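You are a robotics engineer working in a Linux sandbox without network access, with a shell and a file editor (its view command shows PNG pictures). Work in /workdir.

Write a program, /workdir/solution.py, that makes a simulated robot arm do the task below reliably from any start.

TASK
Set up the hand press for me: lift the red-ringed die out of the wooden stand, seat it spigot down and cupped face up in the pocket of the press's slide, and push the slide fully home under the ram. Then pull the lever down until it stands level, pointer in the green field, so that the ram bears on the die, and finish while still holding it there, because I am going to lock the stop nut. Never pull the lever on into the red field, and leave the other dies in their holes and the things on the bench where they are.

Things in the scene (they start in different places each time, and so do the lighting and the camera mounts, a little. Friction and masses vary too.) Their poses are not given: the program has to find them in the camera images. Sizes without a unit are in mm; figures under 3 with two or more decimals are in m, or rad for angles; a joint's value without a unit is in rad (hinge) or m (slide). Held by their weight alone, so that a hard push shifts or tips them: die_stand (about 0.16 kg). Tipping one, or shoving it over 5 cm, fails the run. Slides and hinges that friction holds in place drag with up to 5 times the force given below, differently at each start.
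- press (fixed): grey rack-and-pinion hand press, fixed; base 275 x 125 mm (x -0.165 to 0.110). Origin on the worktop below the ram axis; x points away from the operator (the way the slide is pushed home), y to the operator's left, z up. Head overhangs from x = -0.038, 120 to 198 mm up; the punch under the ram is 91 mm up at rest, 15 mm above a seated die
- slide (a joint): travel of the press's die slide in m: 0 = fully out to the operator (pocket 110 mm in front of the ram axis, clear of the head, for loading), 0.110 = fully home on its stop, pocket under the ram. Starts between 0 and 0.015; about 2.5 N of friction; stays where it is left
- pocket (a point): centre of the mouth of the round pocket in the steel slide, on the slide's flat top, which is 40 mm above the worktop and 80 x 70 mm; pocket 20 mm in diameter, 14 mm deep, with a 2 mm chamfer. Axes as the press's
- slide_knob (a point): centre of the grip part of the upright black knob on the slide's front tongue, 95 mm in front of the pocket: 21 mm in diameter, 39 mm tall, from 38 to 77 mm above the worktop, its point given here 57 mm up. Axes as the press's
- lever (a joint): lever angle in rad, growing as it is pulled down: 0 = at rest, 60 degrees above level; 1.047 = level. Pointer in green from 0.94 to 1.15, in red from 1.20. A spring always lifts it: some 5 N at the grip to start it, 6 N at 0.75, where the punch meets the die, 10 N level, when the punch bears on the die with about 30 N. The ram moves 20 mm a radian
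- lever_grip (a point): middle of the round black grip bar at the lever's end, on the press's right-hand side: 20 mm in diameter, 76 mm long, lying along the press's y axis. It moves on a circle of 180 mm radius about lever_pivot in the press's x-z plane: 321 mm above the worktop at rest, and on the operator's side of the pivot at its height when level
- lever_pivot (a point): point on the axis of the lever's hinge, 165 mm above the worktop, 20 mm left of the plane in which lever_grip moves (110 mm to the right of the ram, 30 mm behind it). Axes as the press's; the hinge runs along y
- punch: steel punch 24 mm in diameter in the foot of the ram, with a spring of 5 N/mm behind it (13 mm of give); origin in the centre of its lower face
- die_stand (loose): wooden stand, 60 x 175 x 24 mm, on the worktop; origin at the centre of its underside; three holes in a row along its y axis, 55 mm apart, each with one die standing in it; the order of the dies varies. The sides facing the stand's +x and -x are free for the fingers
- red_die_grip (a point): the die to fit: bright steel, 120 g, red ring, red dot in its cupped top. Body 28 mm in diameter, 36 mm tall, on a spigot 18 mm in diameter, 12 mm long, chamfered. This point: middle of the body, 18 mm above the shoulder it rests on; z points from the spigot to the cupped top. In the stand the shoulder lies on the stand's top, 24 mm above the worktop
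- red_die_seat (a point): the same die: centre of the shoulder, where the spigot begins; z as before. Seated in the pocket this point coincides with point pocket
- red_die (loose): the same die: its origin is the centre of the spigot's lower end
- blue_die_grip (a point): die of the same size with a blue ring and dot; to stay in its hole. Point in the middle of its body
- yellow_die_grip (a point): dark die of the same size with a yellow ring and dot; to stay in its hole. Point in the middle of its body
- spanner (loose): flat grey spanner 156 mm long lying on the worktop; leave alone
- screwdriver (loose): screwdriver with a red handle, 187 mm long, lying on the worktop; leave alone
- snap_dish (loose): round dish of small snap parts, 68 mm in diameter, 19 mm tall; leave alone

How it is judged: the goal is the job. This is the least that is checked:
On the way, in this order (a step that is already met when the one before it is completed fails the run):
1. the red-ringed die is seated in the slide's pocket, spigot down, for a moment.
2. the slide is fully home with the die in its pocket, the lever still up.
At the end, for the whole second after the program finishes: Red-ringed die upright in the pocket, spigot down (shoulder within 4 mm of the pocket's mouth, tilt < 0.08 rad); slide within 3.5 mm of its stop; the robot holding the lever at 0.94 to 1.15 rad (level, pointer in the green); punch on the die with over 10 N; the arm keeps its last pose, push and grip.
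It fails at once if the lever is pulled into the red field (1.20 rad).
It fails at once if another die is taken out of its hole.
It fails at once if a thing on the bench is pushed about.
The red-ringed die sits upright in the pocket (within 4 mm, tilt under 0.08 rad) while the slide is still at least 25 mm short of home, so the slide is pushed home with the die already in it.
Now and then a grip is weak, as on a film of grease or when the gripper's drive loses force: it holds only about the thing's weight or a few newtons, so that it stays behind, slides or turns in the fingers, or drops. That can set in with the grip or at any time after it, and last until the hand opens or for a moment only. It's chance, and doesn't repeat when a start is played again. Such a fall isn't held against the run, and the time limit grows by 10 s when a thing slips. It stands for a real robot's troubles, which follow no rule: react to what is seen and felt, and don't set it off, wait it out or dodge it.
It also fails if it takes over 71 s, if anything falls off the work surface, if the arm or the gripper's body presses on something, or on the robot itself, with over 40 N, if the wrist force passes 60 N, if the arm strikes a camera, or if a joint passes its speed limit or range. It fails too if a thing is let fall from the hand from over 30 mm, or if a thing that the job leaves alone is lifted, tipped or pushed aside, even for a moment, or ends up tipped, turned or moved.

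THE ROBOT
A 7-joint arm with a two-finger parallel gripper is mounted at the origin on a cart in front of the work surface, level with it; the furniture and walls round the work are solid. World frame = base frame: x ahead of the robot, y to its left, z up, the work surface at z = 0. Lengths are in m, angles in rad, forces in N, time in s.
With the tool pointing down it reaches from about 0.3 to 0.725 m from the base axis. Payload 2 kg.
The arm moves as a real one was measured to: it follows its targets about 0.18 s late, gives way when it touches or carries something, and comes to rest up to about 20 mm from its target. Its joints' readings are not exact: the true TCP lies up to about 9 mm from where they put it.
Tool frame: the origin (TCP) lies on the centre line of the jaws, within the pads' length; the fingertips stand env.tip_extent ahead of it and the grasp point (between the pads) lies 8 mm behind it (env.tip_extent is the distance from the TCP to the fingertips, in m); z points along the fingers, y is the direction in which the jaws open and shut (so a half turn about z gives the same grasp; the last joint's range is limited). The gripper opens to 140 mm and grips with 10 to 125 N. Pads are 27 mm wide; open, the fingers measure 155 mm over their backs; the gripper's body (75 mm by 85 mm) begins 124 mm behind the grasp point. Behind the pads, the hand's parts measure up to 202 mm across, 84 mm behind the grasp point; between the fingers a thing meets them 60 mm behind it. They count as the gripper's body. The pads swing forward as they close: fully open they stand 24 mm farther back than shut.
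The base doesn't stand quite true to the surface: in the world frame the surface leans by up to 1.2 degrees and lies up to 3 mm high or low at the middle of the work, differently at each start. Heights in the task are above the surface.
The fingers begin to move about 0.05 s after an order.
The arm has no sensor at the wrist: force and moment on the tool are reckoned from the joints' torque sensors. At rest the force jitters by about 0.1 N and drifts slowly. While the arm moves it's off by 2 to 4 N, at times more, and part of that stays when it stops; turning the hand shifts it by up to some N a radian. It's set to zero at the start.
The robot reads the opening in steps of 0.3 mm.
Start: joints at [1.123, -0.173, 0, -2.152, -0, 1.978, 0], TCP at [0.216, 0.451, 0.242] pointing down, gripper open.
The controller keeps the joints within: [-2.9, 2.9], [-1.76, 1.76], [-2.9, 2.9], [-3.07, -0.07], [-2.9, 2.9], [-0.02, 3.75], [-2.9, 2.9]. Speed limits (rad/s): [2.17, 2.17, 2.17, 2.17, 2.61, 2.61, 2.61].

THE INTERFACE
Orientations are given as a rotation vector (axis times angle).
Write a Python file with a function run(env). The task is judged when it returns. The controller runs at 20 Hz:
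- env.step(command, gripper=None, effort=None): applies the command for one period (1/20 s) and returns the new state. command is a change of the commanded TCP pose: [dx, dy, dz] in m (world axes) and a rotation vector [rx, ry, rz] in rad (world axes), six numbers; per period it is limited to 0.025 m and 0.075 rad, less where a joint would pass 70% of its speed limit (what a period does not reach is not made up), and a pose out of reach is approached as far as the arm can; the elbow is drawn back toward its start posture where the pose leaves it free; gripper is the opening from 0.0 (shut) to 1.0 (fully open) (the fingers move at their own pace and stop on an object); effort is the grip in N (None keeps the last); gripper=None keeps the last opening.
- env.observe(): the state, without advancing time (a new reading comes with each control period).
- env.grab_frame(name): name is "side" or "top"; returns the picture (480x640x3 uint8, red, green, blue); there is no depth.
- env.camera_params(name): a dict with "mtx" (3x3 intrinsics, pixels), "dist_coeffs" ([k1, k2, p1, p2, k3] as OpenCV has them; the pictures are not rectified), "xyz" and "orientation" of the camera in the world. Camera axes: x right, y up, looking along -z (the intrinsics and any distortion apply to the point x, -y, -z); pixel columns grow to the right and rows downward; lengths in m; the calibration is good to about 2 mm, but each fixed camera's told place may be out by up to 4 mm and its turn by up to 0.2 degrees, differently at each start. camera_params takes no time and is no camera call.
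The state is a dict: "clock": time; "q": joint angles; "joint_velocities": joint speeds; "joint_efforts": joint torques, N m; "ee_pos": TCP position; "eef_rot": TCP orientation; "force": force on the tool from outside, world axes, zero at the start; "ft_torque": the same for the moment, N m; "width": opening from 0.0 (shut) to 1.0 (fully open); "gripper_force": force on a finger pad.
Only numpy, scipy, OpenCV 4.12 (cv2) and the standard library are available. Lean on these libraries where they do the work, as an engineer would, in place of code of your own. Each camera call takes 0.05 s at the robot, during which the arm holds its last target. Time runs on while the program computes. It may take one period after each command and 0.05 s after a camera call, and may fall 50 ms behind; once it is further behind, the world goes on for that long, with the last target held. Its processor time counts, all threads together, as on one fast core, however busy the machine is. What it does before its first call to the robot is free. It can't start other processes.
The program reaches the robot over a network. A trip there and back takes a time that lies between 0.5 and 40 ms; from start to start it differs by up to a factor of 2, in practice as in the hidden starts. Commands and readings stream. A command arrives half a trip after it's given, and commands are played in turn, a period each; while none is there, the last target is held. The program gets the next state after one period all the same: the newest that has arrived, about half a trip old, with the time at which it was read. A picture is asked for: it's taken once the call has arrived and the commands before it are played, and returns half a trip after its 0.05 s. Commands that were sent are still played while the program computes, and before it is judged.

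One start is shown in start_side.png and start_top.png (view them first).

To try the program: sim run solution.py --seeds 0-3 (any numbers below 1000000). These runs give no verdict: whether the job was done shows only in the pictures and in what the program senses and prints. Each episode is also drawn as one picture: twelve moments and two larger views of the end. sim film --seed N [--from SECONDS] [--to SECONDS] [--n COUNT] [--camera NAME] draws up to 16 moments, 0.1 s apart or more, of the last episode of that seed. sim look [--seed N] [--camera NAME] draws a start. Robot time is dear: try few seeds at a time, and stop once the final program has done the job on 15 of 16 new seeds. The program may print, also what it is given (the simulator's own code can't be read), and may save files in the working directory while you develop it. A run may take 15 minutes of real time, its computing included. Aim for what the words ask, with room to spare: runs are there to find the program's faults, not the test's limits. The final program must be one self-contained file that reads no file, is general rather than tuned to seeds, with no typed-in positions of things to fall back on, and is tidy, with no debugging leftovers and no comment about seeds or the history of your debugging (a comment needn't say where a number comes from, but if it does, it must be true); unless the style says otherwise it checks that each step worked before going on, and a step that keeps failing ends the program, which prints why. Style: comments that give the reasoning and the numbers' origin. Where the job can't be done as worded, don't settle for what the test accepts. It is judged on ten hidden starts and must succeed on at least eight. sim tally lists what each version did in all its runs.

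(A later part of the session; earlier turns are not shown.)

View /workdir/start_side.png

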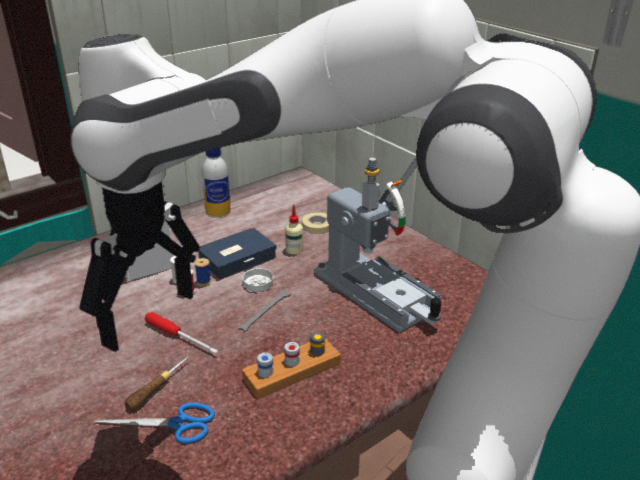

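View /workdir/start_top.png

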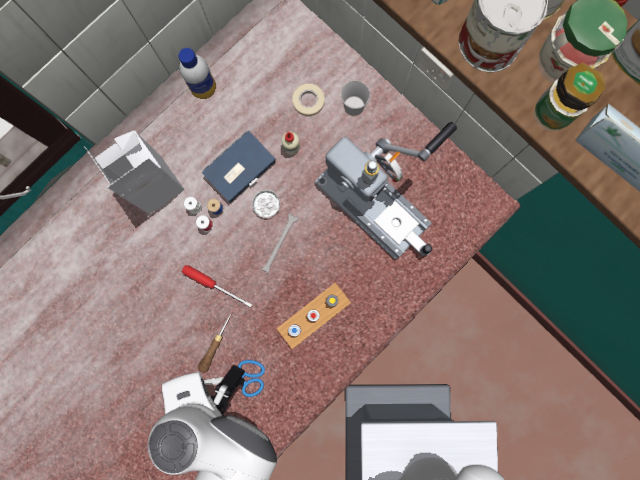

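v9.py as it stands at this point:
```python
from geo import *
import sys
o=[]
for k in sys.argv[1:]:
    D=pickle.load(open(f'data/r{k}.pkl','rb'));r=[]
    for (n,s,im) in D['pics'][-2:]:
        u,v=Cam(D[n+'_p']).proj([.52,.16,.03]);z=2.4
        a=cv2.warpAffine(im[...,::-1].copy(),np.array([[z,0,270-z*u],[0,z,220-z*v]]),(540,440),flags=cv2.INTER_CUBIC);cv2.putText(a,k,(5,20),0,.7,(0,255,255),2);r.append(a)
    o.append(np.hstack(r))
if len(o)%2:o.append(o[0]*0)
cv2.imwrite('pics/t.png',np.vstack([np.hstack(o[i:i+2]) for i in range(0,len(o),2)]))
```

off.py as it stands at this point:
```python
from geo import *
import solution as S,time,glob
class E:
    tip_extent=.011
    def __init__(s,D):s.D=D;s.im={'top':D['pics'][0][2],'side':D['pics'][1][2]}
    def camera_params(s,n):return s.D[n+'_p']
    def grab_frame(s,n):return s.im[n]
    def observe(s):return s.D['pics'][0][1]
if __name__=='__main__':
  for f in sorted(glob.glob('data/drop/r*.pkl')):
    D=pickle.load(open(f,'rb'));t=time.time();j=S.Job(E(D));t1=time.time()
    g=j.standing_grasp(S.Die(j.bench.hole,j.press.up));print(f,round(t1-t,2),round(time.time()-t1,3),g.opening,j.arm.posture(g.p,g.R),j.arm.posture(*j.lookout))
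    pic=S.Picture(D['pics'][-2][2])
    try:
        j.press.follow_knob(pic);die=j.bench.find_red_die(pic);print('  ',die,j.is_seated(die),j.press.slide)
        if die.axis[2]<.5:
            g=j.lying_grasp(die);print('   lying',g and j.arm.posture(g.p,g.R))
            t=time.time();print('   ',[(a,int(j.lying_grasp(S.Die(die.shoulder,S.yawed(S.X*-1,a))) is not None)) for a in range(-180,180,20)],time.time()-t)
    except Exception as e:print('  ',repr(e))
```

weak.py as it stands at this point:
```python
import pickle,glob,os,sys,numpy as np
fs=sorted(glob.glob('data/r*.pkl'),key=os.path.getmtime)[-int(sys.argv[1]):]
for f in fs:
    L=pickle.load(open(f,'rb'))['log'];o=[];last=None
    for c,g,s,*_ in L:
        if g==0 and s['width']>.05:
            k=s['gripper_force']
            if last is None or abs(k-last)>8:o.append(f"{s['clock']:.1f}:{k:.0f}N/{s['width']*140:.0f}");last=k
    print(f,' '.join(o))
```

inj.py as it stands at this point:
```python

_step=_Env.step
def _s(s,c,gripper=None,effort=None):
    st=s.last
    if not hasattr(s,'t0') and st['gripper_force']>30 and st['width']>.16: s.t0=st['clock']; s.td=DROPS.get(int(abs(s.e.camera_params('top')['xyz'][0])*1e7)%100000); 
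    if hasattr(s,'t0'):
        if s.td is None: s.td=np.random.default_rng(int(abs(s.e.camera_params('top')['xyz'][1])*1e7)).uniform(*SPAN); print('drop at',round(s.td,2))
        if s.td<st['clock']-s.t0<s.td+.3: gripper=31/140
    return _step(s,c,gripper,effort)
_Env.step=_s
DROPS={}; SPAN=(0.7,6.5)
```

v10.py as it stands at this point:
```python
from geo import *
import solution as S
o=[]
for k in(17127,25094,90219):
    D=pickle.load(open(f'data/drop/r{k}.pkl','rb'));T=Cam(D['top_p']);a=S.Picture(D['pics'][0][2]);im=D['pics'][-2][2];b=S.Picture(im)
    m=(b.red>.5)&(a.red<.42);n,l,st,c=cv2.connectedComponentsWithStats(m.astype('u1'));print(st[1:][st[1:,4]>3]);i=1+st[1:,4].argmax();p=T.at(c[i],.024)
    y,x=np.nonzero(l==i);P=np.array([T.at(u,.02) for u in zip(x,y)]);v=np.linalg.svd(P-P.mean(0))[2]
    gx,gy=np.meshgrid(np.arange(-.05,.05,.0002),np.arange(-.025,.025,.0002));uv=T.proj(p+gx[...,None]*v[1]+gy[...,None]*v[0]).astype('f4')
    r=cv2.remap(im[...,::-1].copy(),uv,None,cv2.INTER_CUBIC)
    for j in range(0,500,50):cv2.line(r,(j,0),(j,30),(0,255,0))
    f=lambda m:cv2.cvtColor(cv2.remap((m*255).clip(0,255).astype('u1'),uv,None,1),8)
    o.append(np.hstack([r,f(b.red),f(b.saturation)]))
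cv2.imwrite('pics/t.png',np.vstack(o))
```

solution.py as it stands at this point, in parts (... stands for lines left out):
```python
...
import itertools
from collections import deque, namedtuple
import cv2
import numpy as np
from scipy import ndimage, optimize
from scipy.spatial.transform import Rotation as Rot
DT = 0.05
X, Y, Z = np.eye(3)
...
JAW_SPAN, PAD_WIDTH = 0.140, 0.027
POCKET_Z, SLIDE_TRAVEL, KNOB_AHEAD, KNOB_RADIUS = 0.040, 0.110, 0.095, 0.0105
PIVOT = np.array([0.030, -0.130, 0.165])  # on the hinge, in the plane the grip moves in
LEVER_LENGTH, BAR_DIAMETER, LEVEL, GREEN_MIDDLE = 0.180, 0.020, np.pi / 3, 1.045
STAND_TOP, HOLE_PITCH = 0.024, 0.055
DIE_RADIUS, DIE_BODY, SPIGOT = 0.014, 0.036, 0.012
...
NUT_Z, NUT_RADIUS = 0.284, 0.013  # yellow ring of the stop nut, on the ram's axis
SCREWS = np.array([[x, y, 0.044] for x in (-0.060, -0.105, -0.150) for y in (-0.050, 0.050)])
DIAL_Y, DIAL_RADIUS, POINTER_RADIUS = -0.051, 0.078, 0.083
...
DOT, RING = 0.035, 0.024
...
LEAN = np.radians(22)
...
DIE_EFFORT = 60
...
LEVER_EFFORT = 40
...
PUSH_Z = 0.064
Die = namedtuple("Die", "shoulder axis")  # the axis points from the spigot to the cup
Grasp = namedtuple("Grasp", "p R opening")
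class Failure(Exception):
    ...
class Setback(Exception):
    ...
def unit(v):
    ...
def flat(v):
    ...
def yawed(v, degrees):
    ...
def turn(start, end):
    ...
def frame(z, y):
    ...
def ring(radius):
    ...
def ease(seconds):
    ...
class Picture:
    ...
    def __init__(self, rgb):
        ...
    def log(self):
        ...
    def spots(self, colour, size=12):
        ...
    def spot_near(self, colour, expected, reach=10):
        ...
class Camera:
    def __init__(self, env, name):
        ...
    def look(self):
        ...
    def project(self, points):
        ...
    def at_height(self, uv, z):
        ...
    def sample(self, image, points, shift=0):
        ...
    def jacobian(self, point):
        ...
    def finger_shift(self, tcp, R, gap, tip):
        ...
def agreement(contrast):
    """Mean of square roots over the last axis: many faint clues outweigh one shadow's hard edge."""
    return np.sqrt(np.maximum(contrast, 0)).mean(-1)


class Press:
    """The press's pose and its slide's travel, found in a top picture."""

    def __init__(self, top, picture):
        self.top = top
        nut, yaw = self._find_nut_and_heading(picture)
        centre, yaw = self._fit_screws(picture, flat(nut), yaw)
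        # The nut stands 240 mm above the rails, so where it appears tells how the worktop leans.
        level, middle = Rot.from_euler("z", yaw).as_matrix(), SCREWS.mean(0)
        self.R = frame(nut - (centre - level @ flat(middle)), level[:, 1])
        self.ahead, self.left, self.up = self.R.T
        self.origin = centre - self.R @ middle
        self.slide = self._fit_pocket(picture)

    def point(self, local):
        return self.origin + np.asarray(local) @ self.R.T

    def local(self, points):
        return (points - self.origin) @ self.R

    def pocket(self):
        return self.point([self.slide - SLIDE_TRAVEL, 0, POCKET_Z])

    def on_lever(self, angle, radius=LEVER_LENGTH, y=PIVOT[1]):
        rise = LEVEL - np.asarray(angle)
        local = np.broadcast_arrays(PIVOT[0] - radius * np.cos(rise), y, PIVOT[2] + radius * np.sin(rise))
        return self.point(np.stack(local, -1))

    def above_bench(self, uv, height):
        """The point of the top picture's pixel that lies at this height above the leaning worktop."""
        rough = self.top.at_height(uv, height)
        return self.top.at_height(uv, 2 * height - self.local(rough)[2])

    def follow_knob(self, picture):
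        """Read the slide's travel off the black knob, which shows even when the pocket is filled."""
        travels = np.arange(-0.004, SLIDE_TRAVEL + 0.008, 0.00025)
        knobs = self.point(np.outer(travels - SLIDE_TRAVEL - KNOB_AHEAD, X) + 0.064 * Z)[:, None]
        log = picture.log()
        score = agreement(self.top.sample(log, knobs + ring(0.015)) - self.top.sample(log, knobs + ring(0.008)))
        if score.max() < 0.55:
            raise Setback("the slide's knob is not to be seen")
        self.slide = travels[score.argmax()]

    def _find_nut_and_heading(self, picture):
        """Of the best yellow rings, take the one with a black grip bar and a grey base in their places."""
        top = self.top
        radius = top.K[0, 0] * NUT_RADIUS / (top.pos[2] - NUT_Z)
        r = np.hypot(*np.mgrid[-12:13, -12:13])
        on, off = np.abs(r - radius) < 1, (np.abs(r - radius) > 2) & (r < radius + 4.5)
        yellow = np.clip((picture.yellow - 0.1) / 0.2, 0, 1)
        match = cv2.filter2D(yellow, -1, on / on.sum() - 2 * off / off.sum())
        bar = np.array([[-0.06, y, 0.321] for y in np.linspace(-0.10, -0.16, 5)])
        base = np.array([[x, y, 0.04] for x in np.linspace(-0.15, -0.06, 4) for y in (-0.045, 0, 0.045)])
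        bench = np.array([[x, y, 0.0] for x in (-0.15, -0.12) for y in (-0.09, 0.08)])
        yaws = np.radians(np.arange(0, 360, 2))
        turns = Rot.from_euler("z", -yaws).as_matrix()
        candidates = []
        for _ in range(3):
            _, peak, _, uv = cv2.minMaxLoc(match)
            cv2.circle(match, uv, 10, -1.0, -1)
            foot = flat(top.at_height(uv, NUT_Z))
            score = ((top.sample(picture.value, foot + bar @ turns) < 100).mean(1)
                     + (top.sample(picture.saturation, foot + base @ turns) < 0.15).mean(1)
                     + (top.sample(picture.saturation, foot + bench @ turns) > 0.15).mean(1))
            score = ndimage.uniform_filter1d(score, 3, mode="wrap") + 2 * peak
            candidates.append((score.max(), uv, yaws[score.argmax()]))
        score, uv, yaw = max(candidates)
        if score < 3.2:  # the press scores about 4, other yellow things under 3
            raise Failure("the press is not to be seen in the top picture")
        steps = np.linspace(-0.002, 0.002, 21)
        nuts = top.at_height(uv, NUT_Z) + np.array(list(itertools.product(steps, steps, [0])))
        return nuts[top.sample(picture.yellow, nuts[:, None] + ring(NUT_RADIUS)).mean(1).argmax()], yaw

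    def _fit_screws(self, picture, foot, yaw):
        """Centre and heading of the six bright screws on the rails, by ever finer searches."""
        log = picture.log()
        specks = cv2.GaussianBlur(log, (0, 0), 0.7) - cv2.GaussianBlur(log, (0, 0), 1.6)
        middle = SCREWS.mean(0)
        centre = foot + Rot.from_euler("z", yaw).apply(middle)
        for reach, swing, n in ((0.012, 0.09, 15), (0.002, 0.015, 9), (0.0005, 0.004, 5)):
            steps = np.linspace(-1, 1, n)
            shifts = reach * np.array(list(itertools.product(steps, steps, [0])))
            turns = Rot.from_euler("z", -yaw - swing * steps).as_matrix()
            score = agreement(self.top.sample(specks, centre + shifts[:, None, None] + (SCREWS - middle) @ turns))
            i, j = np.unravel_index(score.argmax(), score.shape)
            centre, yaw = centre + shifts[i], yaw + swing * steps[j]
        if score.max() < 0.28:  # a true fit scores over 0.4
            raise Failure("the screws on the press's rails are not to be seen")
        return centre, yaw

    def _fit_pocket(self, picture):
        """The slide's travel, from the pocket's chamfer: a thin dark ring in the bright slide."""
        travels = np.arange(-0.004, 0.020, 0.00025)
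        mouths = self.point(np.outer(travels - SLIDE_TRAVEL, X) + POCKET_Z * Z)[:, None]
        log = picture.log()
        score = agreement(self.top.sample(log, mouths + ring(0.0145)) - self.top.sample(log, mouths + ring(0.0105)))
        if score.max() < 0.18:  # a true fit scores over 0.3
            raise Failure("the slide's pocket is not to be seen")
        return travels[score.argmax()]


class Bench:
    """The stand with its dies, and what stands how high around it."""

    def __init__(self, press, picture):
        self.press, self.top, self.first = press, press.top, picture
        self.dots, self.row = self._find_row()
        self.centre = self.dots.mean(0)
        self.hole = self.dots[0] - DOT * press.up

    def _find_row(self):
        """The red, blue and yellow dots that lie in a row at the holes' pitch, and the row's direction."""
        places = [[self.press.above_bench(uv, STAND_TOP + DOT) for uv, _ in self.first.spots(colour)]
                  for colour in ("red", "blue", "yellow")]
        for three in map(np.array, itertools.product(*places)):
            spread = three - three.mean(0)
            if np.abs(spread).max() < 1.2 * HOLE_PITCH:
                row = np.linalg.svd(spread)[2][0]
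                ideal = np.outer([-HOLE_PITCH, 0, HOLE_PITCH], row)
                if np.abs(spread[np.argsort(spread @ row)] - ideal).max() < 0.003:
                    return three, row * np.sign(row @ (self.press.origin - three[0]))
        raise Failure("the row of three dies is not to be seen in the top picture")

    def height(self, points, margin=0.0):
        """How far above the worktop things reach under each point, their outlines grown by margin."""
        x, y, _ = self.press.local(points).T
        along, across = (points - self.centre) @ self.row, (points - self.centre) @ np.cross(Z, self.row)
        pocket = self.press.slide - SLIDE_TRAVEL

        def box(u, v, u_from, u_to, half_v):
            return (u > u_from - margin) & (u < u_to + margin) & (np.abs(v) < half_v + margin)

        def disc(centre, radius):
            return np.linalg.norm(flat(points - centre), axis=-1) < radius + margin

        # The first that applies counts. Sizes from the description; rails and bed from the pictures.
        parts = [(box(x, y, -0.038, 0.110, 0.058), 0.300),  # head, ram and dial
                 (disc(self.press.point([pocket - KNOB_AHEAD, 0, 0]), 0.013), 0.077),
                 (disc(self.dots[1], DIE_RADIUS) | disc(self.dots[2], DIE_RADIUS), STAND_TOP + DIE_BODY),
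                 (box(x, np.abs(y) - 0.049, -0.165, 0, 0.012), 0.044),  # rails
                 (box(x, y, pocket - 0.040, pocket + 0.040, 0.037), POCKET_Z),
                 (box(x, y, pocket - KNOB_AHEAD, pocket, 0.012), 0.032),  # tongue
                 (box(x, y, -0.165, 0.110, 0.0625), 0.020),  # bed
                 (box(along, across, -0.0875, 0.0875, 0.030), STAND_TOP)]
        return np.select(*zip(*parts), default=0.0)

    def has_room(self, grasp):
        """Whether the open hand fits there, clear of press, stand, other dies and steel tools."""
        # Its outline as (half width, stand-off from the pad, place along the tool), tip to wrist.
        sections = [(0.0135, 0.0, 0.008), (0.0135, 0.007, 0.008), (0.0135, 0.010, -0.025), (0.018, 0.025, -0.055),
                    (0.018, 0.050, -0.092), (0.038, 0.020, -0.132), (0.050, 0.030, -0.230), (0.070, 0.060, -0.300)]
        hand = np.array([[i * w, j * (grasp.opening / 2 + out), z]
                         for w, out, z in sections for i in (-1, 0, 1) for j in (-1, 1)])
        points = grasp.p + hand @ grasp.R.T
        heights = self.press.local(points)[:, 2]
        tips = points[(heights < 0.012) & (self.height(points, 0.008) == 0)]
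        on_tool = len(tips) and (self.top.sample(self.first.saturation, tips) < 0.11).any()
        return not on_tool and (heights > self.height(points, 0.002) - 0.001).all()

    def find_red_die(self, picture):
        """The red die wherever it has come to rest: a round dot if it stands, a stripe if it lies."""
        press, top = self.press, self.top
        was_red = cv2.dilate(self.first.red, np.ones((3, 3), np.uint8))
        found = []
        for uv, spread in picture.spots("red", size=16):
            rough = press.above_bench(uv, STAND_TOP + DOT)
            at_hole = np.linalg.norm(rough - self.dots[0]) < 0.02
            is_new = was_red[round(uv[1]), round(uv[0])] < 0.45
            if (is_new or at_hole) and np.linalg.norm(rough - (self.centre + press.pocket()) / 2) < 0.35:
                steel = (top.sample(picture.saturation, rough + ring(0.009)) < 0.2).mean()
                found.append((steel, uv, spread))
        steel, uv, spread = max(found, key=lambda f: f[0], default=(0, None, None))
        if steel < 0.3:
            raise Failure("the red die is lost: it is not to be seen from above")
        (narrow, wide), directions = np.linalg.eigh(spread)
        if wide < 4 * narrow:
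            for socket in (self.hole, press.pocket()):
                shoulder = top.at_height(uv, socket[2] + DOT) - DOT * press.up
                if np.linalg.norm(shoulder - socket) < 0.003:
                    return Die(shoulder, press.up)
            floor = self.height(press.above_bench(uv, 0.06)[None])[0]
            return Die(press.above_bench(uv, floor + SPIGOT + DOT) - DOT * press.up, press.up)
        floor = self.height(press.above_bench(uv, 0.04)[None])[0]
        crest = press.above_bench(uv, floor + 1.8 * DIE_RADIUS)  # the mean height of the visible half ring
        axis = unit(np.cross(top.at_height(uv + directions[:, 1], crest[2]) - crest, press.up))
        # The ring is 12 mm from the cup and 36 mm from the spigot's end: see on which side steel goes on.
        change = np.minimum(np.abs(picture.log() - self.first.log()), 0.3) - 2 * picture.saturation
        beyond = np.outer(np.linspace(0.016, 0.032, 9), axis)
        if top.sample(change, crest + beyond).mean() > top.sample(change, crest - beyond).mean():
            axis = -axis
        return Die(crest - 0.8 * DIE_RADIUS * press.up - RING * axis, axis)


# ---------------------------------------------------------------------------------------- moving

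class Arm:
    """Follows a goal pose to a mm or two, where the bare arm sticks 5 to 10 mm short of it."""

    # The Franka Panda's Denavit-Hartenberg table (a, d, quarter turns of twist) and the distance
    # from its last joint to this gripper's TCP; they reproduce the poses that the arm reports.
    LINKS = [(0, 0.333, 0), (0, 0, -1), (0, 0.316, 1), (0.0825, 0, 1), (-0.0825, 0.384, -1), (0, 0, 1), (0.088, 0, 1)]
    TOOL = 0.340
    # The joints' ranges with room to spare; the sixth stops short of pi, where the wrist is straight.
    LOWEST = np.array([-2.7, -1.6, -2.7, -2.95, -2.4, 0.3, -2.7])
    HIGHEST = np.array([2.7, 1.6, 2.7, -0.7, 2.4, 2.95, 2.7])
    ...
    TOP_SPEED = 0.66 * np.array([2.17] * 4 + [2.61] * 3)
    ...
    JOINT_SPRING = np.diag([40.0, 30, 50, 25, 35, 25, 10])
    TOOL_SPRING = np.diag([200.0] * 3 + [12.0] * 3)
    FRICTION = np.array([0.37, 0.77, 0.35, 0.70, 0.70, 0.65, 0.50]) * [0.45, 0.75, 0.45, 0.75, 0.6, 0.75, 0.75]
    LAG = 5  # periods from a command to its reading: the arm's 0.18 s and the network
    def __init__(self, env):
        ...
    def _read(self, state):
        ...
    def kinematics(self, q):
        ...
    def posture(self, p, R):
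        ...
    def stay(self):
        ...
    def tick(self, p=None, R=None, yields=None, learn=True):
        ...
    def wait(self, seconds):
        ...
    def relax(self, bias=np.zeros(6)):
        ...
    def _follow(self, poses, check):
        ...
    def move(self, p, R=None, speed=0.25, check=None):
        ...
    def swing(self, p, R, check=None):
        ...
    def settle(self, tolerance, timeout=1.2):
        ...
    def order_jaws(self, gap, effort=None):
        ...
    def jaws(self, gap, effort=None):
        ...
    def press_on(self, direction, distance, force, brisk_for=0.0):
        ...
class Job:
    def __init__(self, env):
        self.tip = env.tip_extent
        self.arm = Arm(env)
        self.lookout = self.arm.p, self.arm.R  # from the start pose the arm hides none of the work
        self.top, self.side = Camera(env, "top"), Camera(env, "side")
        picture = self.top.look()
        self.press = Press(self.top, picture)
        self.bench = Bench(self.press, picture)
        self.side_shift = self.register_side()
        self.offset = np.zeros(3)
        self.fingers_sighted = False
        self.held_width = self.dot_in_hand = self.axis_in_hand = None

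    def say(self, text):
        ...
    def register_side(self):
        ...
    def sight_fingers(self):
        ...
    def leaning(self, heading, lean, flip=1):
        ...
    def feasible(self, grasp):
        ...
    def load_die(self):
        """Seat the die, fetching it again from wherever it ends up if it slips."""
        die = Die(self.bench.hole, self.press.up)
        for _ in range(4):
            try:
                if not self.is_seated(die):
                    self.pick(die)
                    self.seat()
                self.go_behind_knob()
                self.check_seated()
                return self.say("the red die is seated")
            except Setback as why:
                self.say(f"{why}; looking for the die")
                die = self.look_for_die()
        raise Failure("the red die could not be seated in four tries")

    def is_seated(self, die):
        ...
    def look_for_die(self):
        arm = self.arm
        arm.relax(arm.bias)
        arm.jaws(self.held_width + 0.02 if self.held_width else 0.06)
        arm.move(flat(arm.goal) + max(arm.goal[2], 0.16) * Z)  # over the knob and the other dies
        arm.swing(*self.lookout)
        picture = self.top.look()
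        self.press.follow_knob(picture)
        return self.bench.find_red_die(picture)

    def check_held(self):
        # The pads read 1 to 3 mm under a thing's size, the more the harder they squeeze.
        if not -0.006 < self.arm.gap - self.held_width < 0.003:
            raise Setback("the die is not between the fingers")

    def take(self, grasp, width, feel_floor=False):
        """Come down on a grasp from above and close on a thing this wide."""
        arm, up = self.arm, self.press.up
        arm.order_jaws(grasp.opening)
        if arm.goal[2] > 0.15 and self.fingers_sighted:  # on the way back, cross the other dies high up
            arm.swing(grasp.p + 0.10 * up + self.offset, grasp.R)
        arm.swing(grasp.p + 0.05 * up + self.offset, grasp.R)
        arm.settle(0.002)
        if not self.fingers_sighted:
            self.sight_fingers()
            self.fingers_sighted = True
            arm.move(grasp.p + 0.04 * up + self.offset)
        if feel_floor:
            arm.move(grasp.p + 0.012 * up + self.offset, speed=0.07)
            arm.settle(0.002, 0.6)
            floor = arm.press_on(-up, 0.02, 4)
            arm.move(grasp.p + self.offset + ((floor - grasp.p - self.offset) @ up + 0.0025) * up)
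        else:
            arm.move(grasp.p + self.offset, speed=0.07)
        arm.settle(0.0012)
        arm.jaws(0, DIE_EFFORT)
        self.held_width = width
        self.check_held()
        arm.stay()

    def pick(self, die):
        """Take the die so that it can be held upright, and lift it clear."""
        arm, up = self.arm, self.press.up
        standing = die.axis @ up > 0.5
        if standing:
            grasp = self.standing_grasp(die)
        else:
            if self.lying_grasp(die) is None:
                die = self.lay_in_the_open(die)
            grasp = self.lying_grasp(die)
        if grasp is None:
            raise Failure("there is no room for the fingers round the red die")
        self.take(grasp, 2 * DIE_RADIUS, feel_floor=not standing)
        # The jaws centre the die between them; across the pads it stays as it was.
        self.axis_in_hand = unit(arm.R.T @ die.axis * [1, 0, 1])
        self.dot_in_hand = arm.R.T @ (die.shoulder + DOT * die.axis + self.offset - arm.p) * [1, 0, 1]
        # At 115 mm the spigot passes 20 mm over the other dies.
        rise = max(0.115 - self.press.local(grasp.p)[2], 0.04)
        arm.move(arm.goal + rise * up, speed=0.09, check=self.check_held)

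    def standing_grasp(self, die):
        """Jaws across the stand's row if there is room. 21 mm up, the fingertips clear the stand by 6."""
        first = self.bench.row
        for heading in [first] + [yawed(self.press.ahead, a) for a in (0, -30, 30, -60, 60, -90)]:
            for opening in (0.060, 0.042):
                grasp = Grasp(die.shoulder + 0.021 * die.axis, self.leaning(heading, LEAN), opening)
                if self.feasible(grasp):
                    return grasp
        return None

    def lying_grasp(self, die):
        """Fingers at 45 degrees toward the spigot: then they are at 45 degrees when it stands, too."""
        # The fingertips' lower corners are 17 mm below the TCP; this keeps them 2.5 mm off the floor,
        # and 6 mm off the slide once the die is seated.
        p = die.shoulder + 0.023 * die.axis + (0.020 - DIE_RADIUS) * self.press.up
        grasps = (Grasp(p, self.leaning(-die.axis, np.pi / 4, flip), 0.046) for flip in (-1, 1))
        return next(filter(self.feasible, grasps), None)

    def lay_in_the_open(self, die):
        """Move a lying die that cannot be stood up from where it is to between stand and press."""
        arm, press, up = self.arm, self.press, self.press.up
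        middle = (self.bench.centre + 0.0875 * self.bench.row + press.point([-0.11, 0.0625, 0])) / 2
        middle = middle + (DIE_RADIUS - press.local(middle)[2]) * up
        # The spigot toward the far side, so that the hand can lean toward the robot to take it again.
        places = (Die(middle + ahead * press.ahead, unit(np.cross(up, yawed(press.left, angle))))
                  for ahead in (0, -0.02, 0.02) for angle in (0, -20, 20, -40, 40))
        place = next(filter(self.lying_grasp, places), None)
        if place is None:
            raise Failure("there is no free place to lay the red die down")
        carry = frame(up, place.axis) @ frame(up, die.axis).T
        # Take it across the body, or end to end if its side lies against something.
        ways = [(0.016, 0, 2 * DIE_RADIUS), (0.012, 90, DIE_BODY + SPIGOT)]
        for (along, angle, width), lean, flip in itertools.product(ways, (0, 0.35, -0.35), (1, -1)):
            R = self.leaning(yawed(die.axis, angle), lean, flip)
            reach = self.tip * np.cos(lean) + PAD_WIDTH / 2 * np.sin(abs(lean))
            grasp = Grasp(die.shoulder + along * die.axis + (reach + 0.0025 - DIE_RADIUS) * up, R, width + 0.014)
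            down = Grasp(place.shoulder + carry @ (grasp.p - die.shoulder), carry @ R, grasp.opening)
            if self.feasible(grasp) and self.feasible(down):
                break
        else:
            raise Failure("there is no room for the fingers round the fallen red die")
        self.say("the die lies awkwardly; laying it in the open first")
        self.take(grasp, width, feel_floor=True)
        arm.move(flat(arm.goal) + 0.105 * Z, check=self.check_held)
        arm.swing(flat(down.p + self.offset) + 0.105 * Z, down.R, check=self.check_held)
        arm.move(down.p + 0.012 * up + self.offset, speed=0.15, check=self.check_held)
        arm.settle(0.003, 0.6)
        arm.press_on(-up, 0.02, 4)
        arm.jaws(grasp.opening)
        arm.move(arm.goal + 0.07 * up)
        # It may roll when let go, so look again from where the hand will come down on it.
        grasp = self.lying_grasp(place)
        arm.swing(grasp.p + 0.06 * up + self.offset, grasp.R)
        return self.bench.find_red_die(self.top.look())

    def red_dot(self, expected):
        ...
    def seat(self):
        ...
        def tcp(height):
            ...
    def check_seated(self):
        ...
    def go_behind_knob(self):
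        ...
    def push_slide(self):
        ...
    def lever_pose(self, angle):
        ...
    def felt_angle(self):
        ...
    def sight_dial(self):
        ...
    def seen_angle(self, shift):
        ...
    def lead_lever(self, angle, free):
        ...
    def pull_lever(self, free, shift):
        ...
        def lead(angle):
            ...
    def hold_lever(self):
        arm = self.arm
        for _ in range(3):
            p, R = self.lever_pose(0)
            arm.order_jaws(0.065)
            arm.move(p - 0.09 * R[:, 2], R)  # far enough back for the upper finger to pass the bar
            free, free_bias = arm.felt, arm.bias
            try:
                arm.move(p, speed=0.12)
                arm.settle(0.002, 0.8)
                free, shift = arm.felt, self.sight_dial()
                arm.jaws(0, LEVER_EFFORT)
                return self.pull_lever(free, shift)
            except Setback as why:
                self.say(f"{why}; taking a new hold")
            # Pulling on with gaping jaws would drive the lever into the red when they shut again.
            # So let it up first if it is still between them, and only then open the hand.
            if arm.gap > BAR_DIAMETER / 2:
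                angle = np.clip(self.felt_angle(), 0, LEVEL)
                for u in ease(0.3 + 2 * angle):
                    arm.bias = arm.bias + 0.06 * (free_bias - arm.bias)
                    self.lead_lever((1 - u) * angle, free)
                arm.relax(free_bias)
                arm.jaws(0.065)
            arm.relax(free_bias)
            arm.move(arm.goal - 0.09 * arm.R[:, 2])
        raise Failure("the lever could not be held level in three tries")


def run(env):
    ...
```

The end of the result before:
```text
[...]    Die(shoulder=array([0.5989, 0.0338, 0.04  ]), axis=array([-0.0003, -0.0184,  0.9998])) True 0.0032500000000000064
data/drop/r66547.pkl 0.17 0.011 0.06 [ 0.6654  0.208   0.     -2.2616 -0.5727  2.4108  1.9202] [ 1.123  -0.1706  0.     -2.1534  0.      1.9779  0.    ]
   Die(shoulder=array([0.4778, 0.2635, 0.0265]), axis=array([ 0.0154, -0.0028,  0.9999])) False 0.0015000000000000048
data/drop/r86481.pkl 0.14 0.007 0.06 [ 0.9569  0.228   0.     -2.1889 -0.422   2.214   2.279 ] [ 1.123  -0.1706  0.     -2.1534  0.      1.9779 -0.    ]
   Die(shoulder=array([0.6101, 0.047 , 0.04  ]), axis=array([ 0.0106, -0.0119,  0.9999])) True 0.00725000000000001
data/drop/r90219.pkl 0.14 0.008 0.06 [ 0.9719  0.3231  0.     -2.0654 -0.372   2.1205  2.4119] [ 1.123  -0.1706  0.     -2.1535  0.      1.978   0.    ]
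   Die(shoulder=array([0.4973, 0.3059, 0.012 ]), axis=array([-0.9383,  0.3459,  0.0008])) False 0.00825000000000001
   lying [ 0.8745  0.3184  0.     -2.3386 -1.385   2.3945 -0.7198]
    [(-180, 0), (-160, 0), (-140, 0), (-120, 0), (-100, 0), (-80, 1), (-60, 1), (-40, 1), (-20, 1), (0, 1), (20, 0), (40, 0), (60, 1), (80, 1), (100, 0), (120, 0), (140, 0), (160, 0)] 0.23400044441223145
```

```bash
cd /workdir; python3 - <<'E'
s=open('solution.py').read()
def rep(a,b):
    global s
    assert s.count(a)==1,a
    s=s.replace(a,b)
rep("-2.4, 0.3, -2.7])","-2.4, 0.3, -2.8])");rep("2.4, 2.95, 2.7])","2.4, 2.95, 2.8])")
rep("for angle in (0, -20, 20, -40, 40))","for angle in (30, -40, 50, -60, 0))")
rep("""(0.018, 0.025, -0.055),
                    (0.018, 0.050, -0.092), (0.038, 0.020, -0.132), (0.050, 0.030, -0.230), (0.070, 0.060, -0.300)]""","""(0.018, 0.025, -0.055),
                    (0.018, 0.050, -0.092), (0.038, 0.020, -0.132), (0.050, 0.030, -0.230), (0.070, 0.060, -0.300),
                    (0.090, 0.070, -0.370)]""")
rep("""        self.fingers_sighted = False
        self.held_width = self.dot_in_hand = self.axis_in_hand = None
""","""        self.held_width = 2 * DIE_RADIUS
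        self.dot_in_hand = self.axis_in_hand = None
""")
rep("arm.jaws(self.held_width + 0.02 if self.held_width else 0.06)","arm.jaws(self.held_width + 0.02)")
rep('''    def take(self, grasp, width, feel_floor=False):
        """Come down on a grasp from above and close on a thing this wide."""
        arm, up = self.arm, self.press.up
        arm.order_jaws(grasp.opening)
        if arm.goal[2] > 0.15 and self.fingers_sighted:  # on the way back, cross the other dies high up
            arm.swing(grasp.p + 0.10 * up + self.offset, grasp.R)
        arm.swing(grasp.p + 0.05 * up + self.offset, grasp.R)
        arm.settle(0.002)
        if not self.fingers_sighted:
            self.sight_fingers()
            self.fingers_sighted = True
            arm.move(grasp.p + 0.04 * up + self.offset)
''','''    def hover(self, grasp):
        """Go over a grasp, with the fingertips above both it and the dies in the stand."""
        rise = max(0.095 - self.press.local(grasp.p)[2], 0.05)
        self.arm.order_jaws(grasp.opening)
        self.arm.swing(grasp.p + rise * self.press.up + self.offset, grasp.R)
        self.arm.settle(0.002)

    def take(self, grasp, width, feel_floor):
        """Come down on a grasp and close on a thing this wide; feel_floor finds the height by touch."""
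        arm, up = self.arm, self.press.up
        self.hover(grasp)
''')
rep('''        die = Die(self.bench.hole, self.press.up)
''','''        die = Die(self.bench.hole, self.press.up)
        self.hover(self.standing_grasp(die))
        self.sight_fingers()
''')
rep('''                    return grasp
        return None
''','''                    return grasp
        raise Failure("there is no room for the fingers round the red die")
''')
rep('''        else:
            if self.lying_grasp(die) is None:
                die = self.lay_in_the_open(die)
            grasp = self.lying_grasp(die)
        if grasp is None:
            raise Failure("there is no room for the fingers round the red die")
''','''        else:
            if self.lying_grasp(die) is None:
                die = self.lay_in_the_open(die)
            grasp = self.lying_grasp(die)
            if grasp is None:
                raise Setback("the die has rolled away from where it was laid")
''')
rep('''        arm.move(arm.goal + 0.07 * up)
        # It may roll when let go, so look again from where the hand will come down on it.
        grasp = self.lying_grasp(place)
        arm.swing(grasp.p + 0.06 * up + self.offset, grasp.R)
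''','''        arm.move(arm.goal + 0.08 * up)
        # It may roll when let go, so look again from where the hand will come down on it.
        self.hover(self.lying_grasp(place))
''')
rep("if arm.gap > BAR_DIAMETER / 2:","if arm.opening == 0 and arm.gap > BAR_DIAMETER / 2:")
open('solution.py','w').write(s)
E
sed -i 's/SPAN=(0.7,6.5)/SPAN=(1.9,3.9)/' inj.py; cat solution.py wrap.py inj.py > dev.py; time sim run dev.py --seeds 20-23
```

```text
seed 20: ran (63.74 s, 0.16 s of it while the program computed)
  peaks (forces smoothed over 0.04 s; joint_speed as a share of its limit): {'wrist_N': 21.47, 'joint_speed': 0.69}
  printed:
    key 74041
    drop at 2.42
      8.5 s  the die is not between the fingers; looking for the die
     11.8 s  the die lies awkwardly; laying it in the open first
     47.2 s  the red die is seated
     51.5 s  the slide is home (seen -0.3 mm from its stop)
     62.1 s  holding the lever at 1.03 rad by its pointer (hand: 1.02 rad, 12 N)
seed 21: ran (15.12 s, 0.09 s of it while the program computed)
  peaks (forces smoothed over 0.04 s; joint_speed as a share of its limit): {'wrist_N': 4.43, 'joint_speed': 0.72}
  printed:
    key 53041
    drop at 3.56
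      9.7 s  the die is not between the fingers; looking for the die
    Stopped: the red die is lost: it is not to be seen from above
seed 22: ran (64.8 s, 0.12 s of it while the program computed)
  peaks (forces smoothed over 0.04 s; joint_speed as a share of its limit): {'wrist_N': 20.36, 'joint_speed': 0.7}
  printed:
    key 51394
    drop at 2.87
      9.9 s  the die is not between the fingers; looking for the die
     13.3 s  the die lies awkwardly; laying it in the open first
     47.6 s  the red die is seated
     52.1 s  the slide is home (seen +0.7 mm from its stop)
     63.2 s  holding the lever at 1.03 rad by its pointer (hand: 1.03 rad, 14 N)
seed 23: ran (15.82 s, 0.18 s of it while the program computed)
  peaks (forces smoothed over 0.04 s; joint_speed as a share of its limit): {'wrist_N': 3.79, 'joint_speed': 0.72}
  printed:
    key 19455
    drop at 3.79
     10.3 s  the die is not between the fingers; looking for the die
    Stopped: there is no room for the fingers round the fallen red die
seed 20 drawn, picture: /workdir/pics/film_25_20.png
seed 21 drawn, picture: /workdir/pics/film_25_21.png
seed 22 drawn, picture: /workdir/pics/film_25_22.png
seed 23 drawn, picture: /workdir/pics/film_25_23.png
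4 run

real	3m33.357s
user	0m0.039s
sys	0m0.020s
```

```bash
cd /workdir; cp data/r{53041,19455,74041,51394}.pkl data/drop/; python3 v9.py 53041 19455
```

View /workdir/pics/t.png

```bash
cd /workdir; sim film --seed 22 --from 10 --to 46 --n 16 --camera top
```

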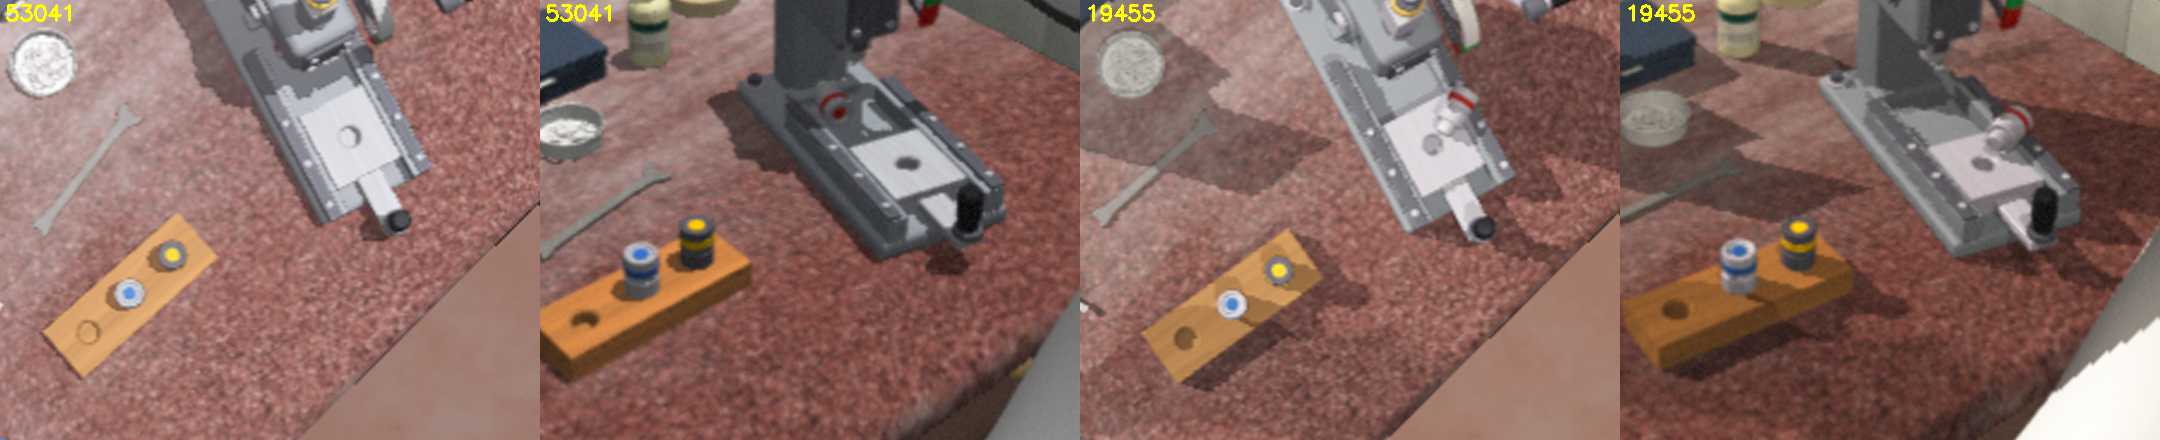

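```text
picture: /workdir/pics/part_0_22.png
```

View /workdir/pics/part_0_22.png

```bash
cd /workdir; cat > o2.py <<'E'
from off import *
import itertools
D=pickle.load(open('data/drop/r19455.pkl','rb'));j=S.Job(E(D));pic=S.Picture(D['pics'][-2][2]);die=j.bench.find_red_die(pic);print(j.press.local(die.shoulder),die.axis@j.press.R)
up=j.press.up
for lean in(0,.2,.35,.5,.78,-.35):
  for dz in(0,.004):
    R=j.leaning(die.axis,lean,1);reach=.011*np.cos(lean)+.0135*np.sin(abs(lean))
    g=S.Grasp(die.shoulder+.016*die.axis+(reach+.0025+dz-.014)*up,R,.042);print(lean,dz,j.bench.has_room(g),j.arm.posture(g.p,g.R))
# knob margins
for f in sorted(glob.glob('data/r*.pkl')):
    D=pickle.load(open(f,'rb'));j=S.Job(E(D));P=j.press;o=[]
    for n,s,im in D['pics']:
        if n!='top' or s['width']>.01 and s['width']<.9:continue
        log=S.Picture(im).log();tr=np.arange(-.004,.118,.00025);k=P.point(np.outer(tr-.205,S.X)+.064*S.Z)[:,None]
        sc=S.agreement(P.top.sample(log,k+S.ring(.015))-P.top.sample(log,k+S.ring(.008)));b=tr[sc.argmax()]
        o.append(f"{b*1e3:.1f}:{sc.max():.2f}/{sc[abs(tr-b)>.012].max():.2f}")
    print(f,f'{P.slide*1e3:.1f}',o)
E
python3 o2.py; python3 weak.py 12
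```

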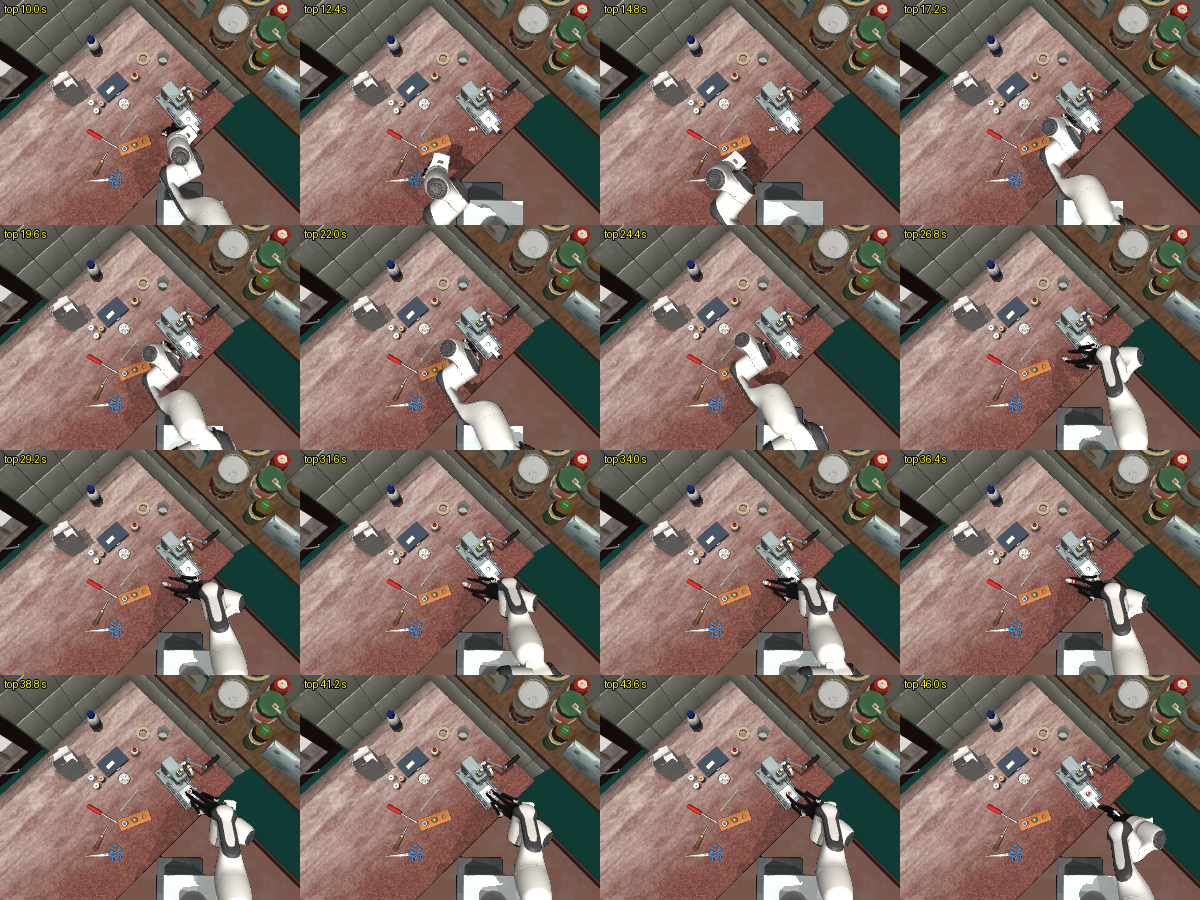

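```text
[-0.0897 -0.0203  0.058 ] [ 0.5481 -0.8364 -0.    ]
0 0 False [ 0.1001  0.4052  0.     -1.8919 -0.017   2.3018  0.5916]
0 0.004 False [ 0.1002  0.3992  0.     -1.8899 -0.0169  2.2937  0.5915]
0.2 0 False [ 0.1362  0.297   0.     -2.1124 -0.2359  2.5651  0.8036]
0.2 0.004 False [ 0.1368  0.2898  0.     -2.1111 -0.233   2.5567  0.8007]
0.35 0 False [ 0.1435  0.2495  0.     -2.2312 -0.5434  2.7184  1.0941]
0.35 0.004 False [ 0.145   0.2412  0.     -2.2313 -0.5347  2.7109  1.0858]
0.5 0 False [ 0.1419  0.2292  0.     -2.2897 -0.9936  2.7874  1.5201]
0.5 0.004 False [ 0.1437  0.2195  0.     -2.2925 -0.9789  2.7827  1.5061]
0.78 0 True [ 0.2236  0.2314  0.     -2.3353 -1.7193  2.6528  2.2726]
0.78 0.004 True [ 0.2233  0.2215  0.     -2.3386 -1.7072  2.6539  2.2587]
-0.35 0 False [ 0.017   0.714   0.     -1.3484  0.1553  1.7561  0.4463]
-0.35 0.004 False [ 0.017   0.7096  0.     -1.3455  0.1551  1.7488  0.4474]
data/r10740.pkl 5.3 ['5.3:0.92/0.28']
data/r17127.pkl 10.8 ['9.8:0.91/0.48']
data/r19455.pkl 10.3 ['9.0:0.93/0.34']
data/r25094.pkl 8.5 ['9.5:0.70/0.28']
data/r46338.pkl 5.0 ['5.5:1.01/0.31', '5.5:1.01/0.20', '110.3:1.04/0.58']
data/r51394.pkl 7.3 ['6.5:1.03/0.24', '7.5:1.03/0.25', '109.3:1.09/0.60']
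data/r53041.pkl 9.5 ['9.0:0.88/0.31']
data/r58584.pkl 1.8 ['2.0:0.93/0.29']
data/r6532.pkl 3.3 ['3.3:0.78/0.27']
data/r66547.pkl 1.8 ['1.5:0.77/0.25']
data/r74041.pkl 6.3 ['6.5:0.66/0.45', '6.3:0.65/0.19', '110.3:0.86/0.41']
data/r81365.pkl 12.3 ['11.0:0.98/0.21', '12.8:0.99/0.34', '110.5:0.79/0.53', '109.3:0.91/0.40']
data/r86481.pkl 7.0 ['7.3:0.86/0.25']
data/r90219.pkl 8.8 ['8.3:0.99/0.30']
data/r90351.pkl 8.3 ['8.3:0.90/0.30', '8.3:0.90/0.26', '109.0:1.03/0.59']
data/r91956.pkl 8.3 ['8.0:1.04/0.28', '8.8:1.01/0.30', '108.8:1.12/0.60']
data/r98249.pkl 1.3 ['2.0:0.88/0.24', '3.8:0.91/0.22', '110.0:0.96/0.61']
data/r10740.pkl 5.9:0N/60 6.1:59N/25 7.6:0N/31
data/r66547.pkl 6.8:0N/60 7.0:60N/25 8.3:0N/31
data/r86481.pkl 6.0:0N/60 6.2:60N/25 6.4:25N/27 11.9:0N/31
data/r58584.pkl 5.8:0N/60 6.0:60N/25 11.9:0N/31 11.9:8N/27 12.0:61N/23
data/r17127.pkl 6.0:0N/60 6.2:59N/25 10.1:0N/31
data/r25094.pkl 7.0:0N/60 7.2:60N/25 9.8:0N/31
data/r90219.pkl 7.3:0N/60 7.5:60N/25 9.7:0N/31
data/r6532.pkl 6.7:0N/60 6.9:60N/25 13.4:0N/31 13.5:60N/23
data/r53041.pkl 5.4:0N/60 5.6:59N/25 9.6:0N/31
data/r19455.pkl 5.9:0N/60 6.1:59N/25 10.2:0N/31
data/r74041.pkl 5.4:0N/60 5.6:60N/25 8.4:0N/31 19.8:61N/25 32.1:0N/46 32.3:60N/24 46.1:0N/50 55.8:39N/19
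data/r51394.pkl 6.3:0N/60 6.5:60N/25 9.8:0N/31 21.0:62N/24 33.5:0N/46 33.7:61N/24 46.5:0N/50 56.3:40N/18
```

```bash
cd /workdir; python3 - <<'E'
s=open('solution.py').read()
def rep(a,b):
    global s
    assert s.count(a)==1,a
    s=s.replace(a,b)
rep("if score.max() < 0.55:","if score.max() < 0.45:  # the knob scores 0.65 or more")
a=s.index("    def lay_in_the_open");b=s.index('        self.say("the die lies awkwardly')
s=s[:a]+'''    def plan_to_lay(self, die):
        """A grasp for a lying die, its width, a place between stand and press, and the hand's pose there."""
        press, up = self.press, self.press.up
        middle = (self.bench.centre + 0.0875 * self.bench.row + press.point([-0.11, 0.0625, 0])) / 2
        middle = middle + (DIE_RADIUS - press.local(middle)[2]) * up
        # The spigot toward the far side, so that the hand can lean toward the robot to take it again.
        places = [Die(middle + ahead * press.ahead, unit(np.cross(up, yawed(press.left, angle))))
                  for ahead in (0, 0.025) for angle in (30, -40, 50, -60)]
        places = list(filter(self.lying_grasp, places))
        # Take it across the body, or end to end if its side lies against something.
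        ways = [(0.016, 0, 2 * DIE_RADIUS), (0.012, 90, DIE_BODY + SPIGOT)]
        for (along, angle, width), lean, flip in itertools.product(ways, (0, 0.35, -0.35, 0.75, -0.75), (1, -1)):
            reach = self.tip * np.cos(lean) + PAD_WIDTH / 2 * np.sin(abs(lean))  # of the tips below the TCP
            grasp = Grasp(die.shoulder + along * die.axis + (reach + 0.0025 - DIE_RADIUS) * up,
                          self.leaning(yawed(die.axis, angle), lean, flip), width + 0.014)
            for place in places if self.feasible(grasp) else []:
                carry = frame(up, place.axis) @ frame(up, die.axis).T
                down = Grasp(place.shoulder + carry @ (grasp.p - die.shoulder), carry @ grasp.R, grasp.opening)
                if self.feasible(down):
                    return grasp, width, place, down
        raise Failure("there is no room for the fingers round the fallen red die")

    def lay_in_the_open(self, die):
        """Move a lying die that cannot be stood up from where it is, and find it again."""
        arm, up = self.arm, self.press.up
        grasp, width, place, down = self.plan_to_lay(die)
'''+s[b:]
open('solution.py','w').write(s)
E
cat > o3.py <<'E'
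from off import *
for k in(19455,25094,17127,90219):
    D=pickle.load(open(f'data/drop/r{k}.pkl','rb'));j=S.Job(E(D));die=j.bench.find_red_die(S.Picture(D['pics'][-2][2]));t=time.time()
    g,w,pl,dn=j.plan_to_lay(die);print(k,w,j.arm.posture(g.p,g.R),j.arm.posture(dn.p,dn.R),time.time()-t)
E
python3 o3.py
cat > inj2.py <<'E'

_rd=Job.red_dot
def _red(self,e):
    d=_rd(self,e)
    if not hasattr(self,'_a') and d is not None:
        self._a=1; a=np.random.default_rng(int(self.top.pos[1]*1e7)).uniform(0,6.28); print('aim off',a); return d+.008*np.array([np.cos(a),np.sin(a),0])
    return d
Job.red_dot=_red
_po=Arm.press_on
def _p(self,d,dist,f,brisk_for=0.):
    if brisk_for and not hasattr(self,'_b'): self._b=1; dist-=.03
    return _po(self,d,dist,f,brisk_for)
Arm.press_on=_p
_step=_Env.step
def _s(s,c,gripper=None,effort=None):
    st=s.last
    if not hasattr(s,'t0') and effort==40 and st['gripper_force']>30: s.t0=st['clock']; s.td=np.random.default_rng(int(abs(s.e.camera_params('top')['xyz'][1])*1e7)).uniform(1.5,5); print('gape at',s.td)
    if hasattr(s,'t0') and s.td<st['clock']-s.t0<s.td+.8: gripper=.5
    return _step(s,c,gripper,effort)
_Env.step=_s
E
cat solution.py wrap.py inj2.py > dev.py; time sim run dev.py --seeds 30-32
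```

```text
19455 0.048 [-0.0036  0.2993  0.     -2.1127  0.5245  2.5166 -1.5088] [ 0.4728  0.4755  0.     -1.8977 -0.3399  2.1252  2.4489] 0.09471487998962402
25094 0.028 [ 0.3667  0.2221  0.     -2.3151  0.0317  2.5442  1.2333] [ 0.3498  0.2007  0.     -2.3484  0.0322  2.5557  2.4396] 0.07464861869812012
17127 0.028 [ 0.2914  0.0202  0.     -2.6184 -0.0308  2.6414  2.175 ] [ 0.2874  0.2356  0.     -2.3072 -0.0263  2.5459  2.1595] 0.09845900535583496
90219 0.028 [ 0.5757  0.3496  0.     -2.1216 -0.0089  2.4623 -2.2057] [ 0.3188  0.1627  0.     -2.4053 -0.0135  2.5608  2.3529] 0.08796811103820801
seed 30: ran (52.78 s, 0.35 s of it while the program computed)
  peaks (forces smoothed over 0.04 s; joint_speed as a share of its limit): {'wrist_N': 26.64, 'joint_speed': 0.71}
  printed:
    key 48699
    aim off 5.148795075909515
     15.7 s  the spigot missed the pocket by 7 mm; aiming again
     22.6 s  the red die is seated
     25.6 s  the slide is 8.0 mm short of home
     30.1 s  the slide is home (seen +0.5 mm from its stop)
    gape at 4.369551395809443
     39.0 s  the fingers have lost their hold on the lever; taking a new hold
     51.2 s  holding the lever at 1.03 rad by its pointer (hand: 1.06 rad, 14 N)
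seed 31: ran (50.82 s, 0.23 s of it while the program computed)
  peaks (forces smoothed over 0.04 s; joint_speed as a share of its limit): {'wrist_N': 25.02, 'joint_speed': 0.74}
  printed:
    key 89532
    aim off 4.895582217085488
     13.2 s  the spigot missed the pocket by 8 mm; aiming again
     20.2 s  the red die is seated
     23.1 s  the slide is 5.7 mm short of home
     27.8 s  the slide is home (seen -0.3 mm from its stop)
    gape at 4.228429579585861
     36.5 s  the fingers have lost their hold on the lever; taking a new hold
     49.3 s  holding the lever at 1.03 rad by its pointer (hand: 1.03 rad, 12 N)
seed 32: ran (47.79 s, 0.34 s of it while the program computed)
  peaks (forces smoothed over 0.04 s; joint_speed as a share of its limit): {'wrist_N': 25.5, 'joint_speed': 0.71}
  printed:
    key 89714
    aim off 1.259305556970837
     13.9 s  the spigot missed the pocket by 7 mm; aiming again
     20.6 s  the red die is seated
     23.6 s  the slide is 14.2 mm short of home
     28.5 s  the slide is home (seen +0.2 mm from its stop)
    gape at 2.201842269012409
     35.0 s  the fingers have lost their hold on the lever; taking a new hold
     46.3 s  holding the lever at 1.03 rad by its pointer (hand: 1.02 rad, 11 N)
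seed 30 drawn, picture: /workdir/pics/film_28_30.png
seed 31 drawn, picture: /workdir/pics/film_28_31.png
seed 32 drawn, picture: /workdir/pics/film_28_32.png
3 run

real	3m34.434s
user	0m0.066s
sys	0m0.012s
```

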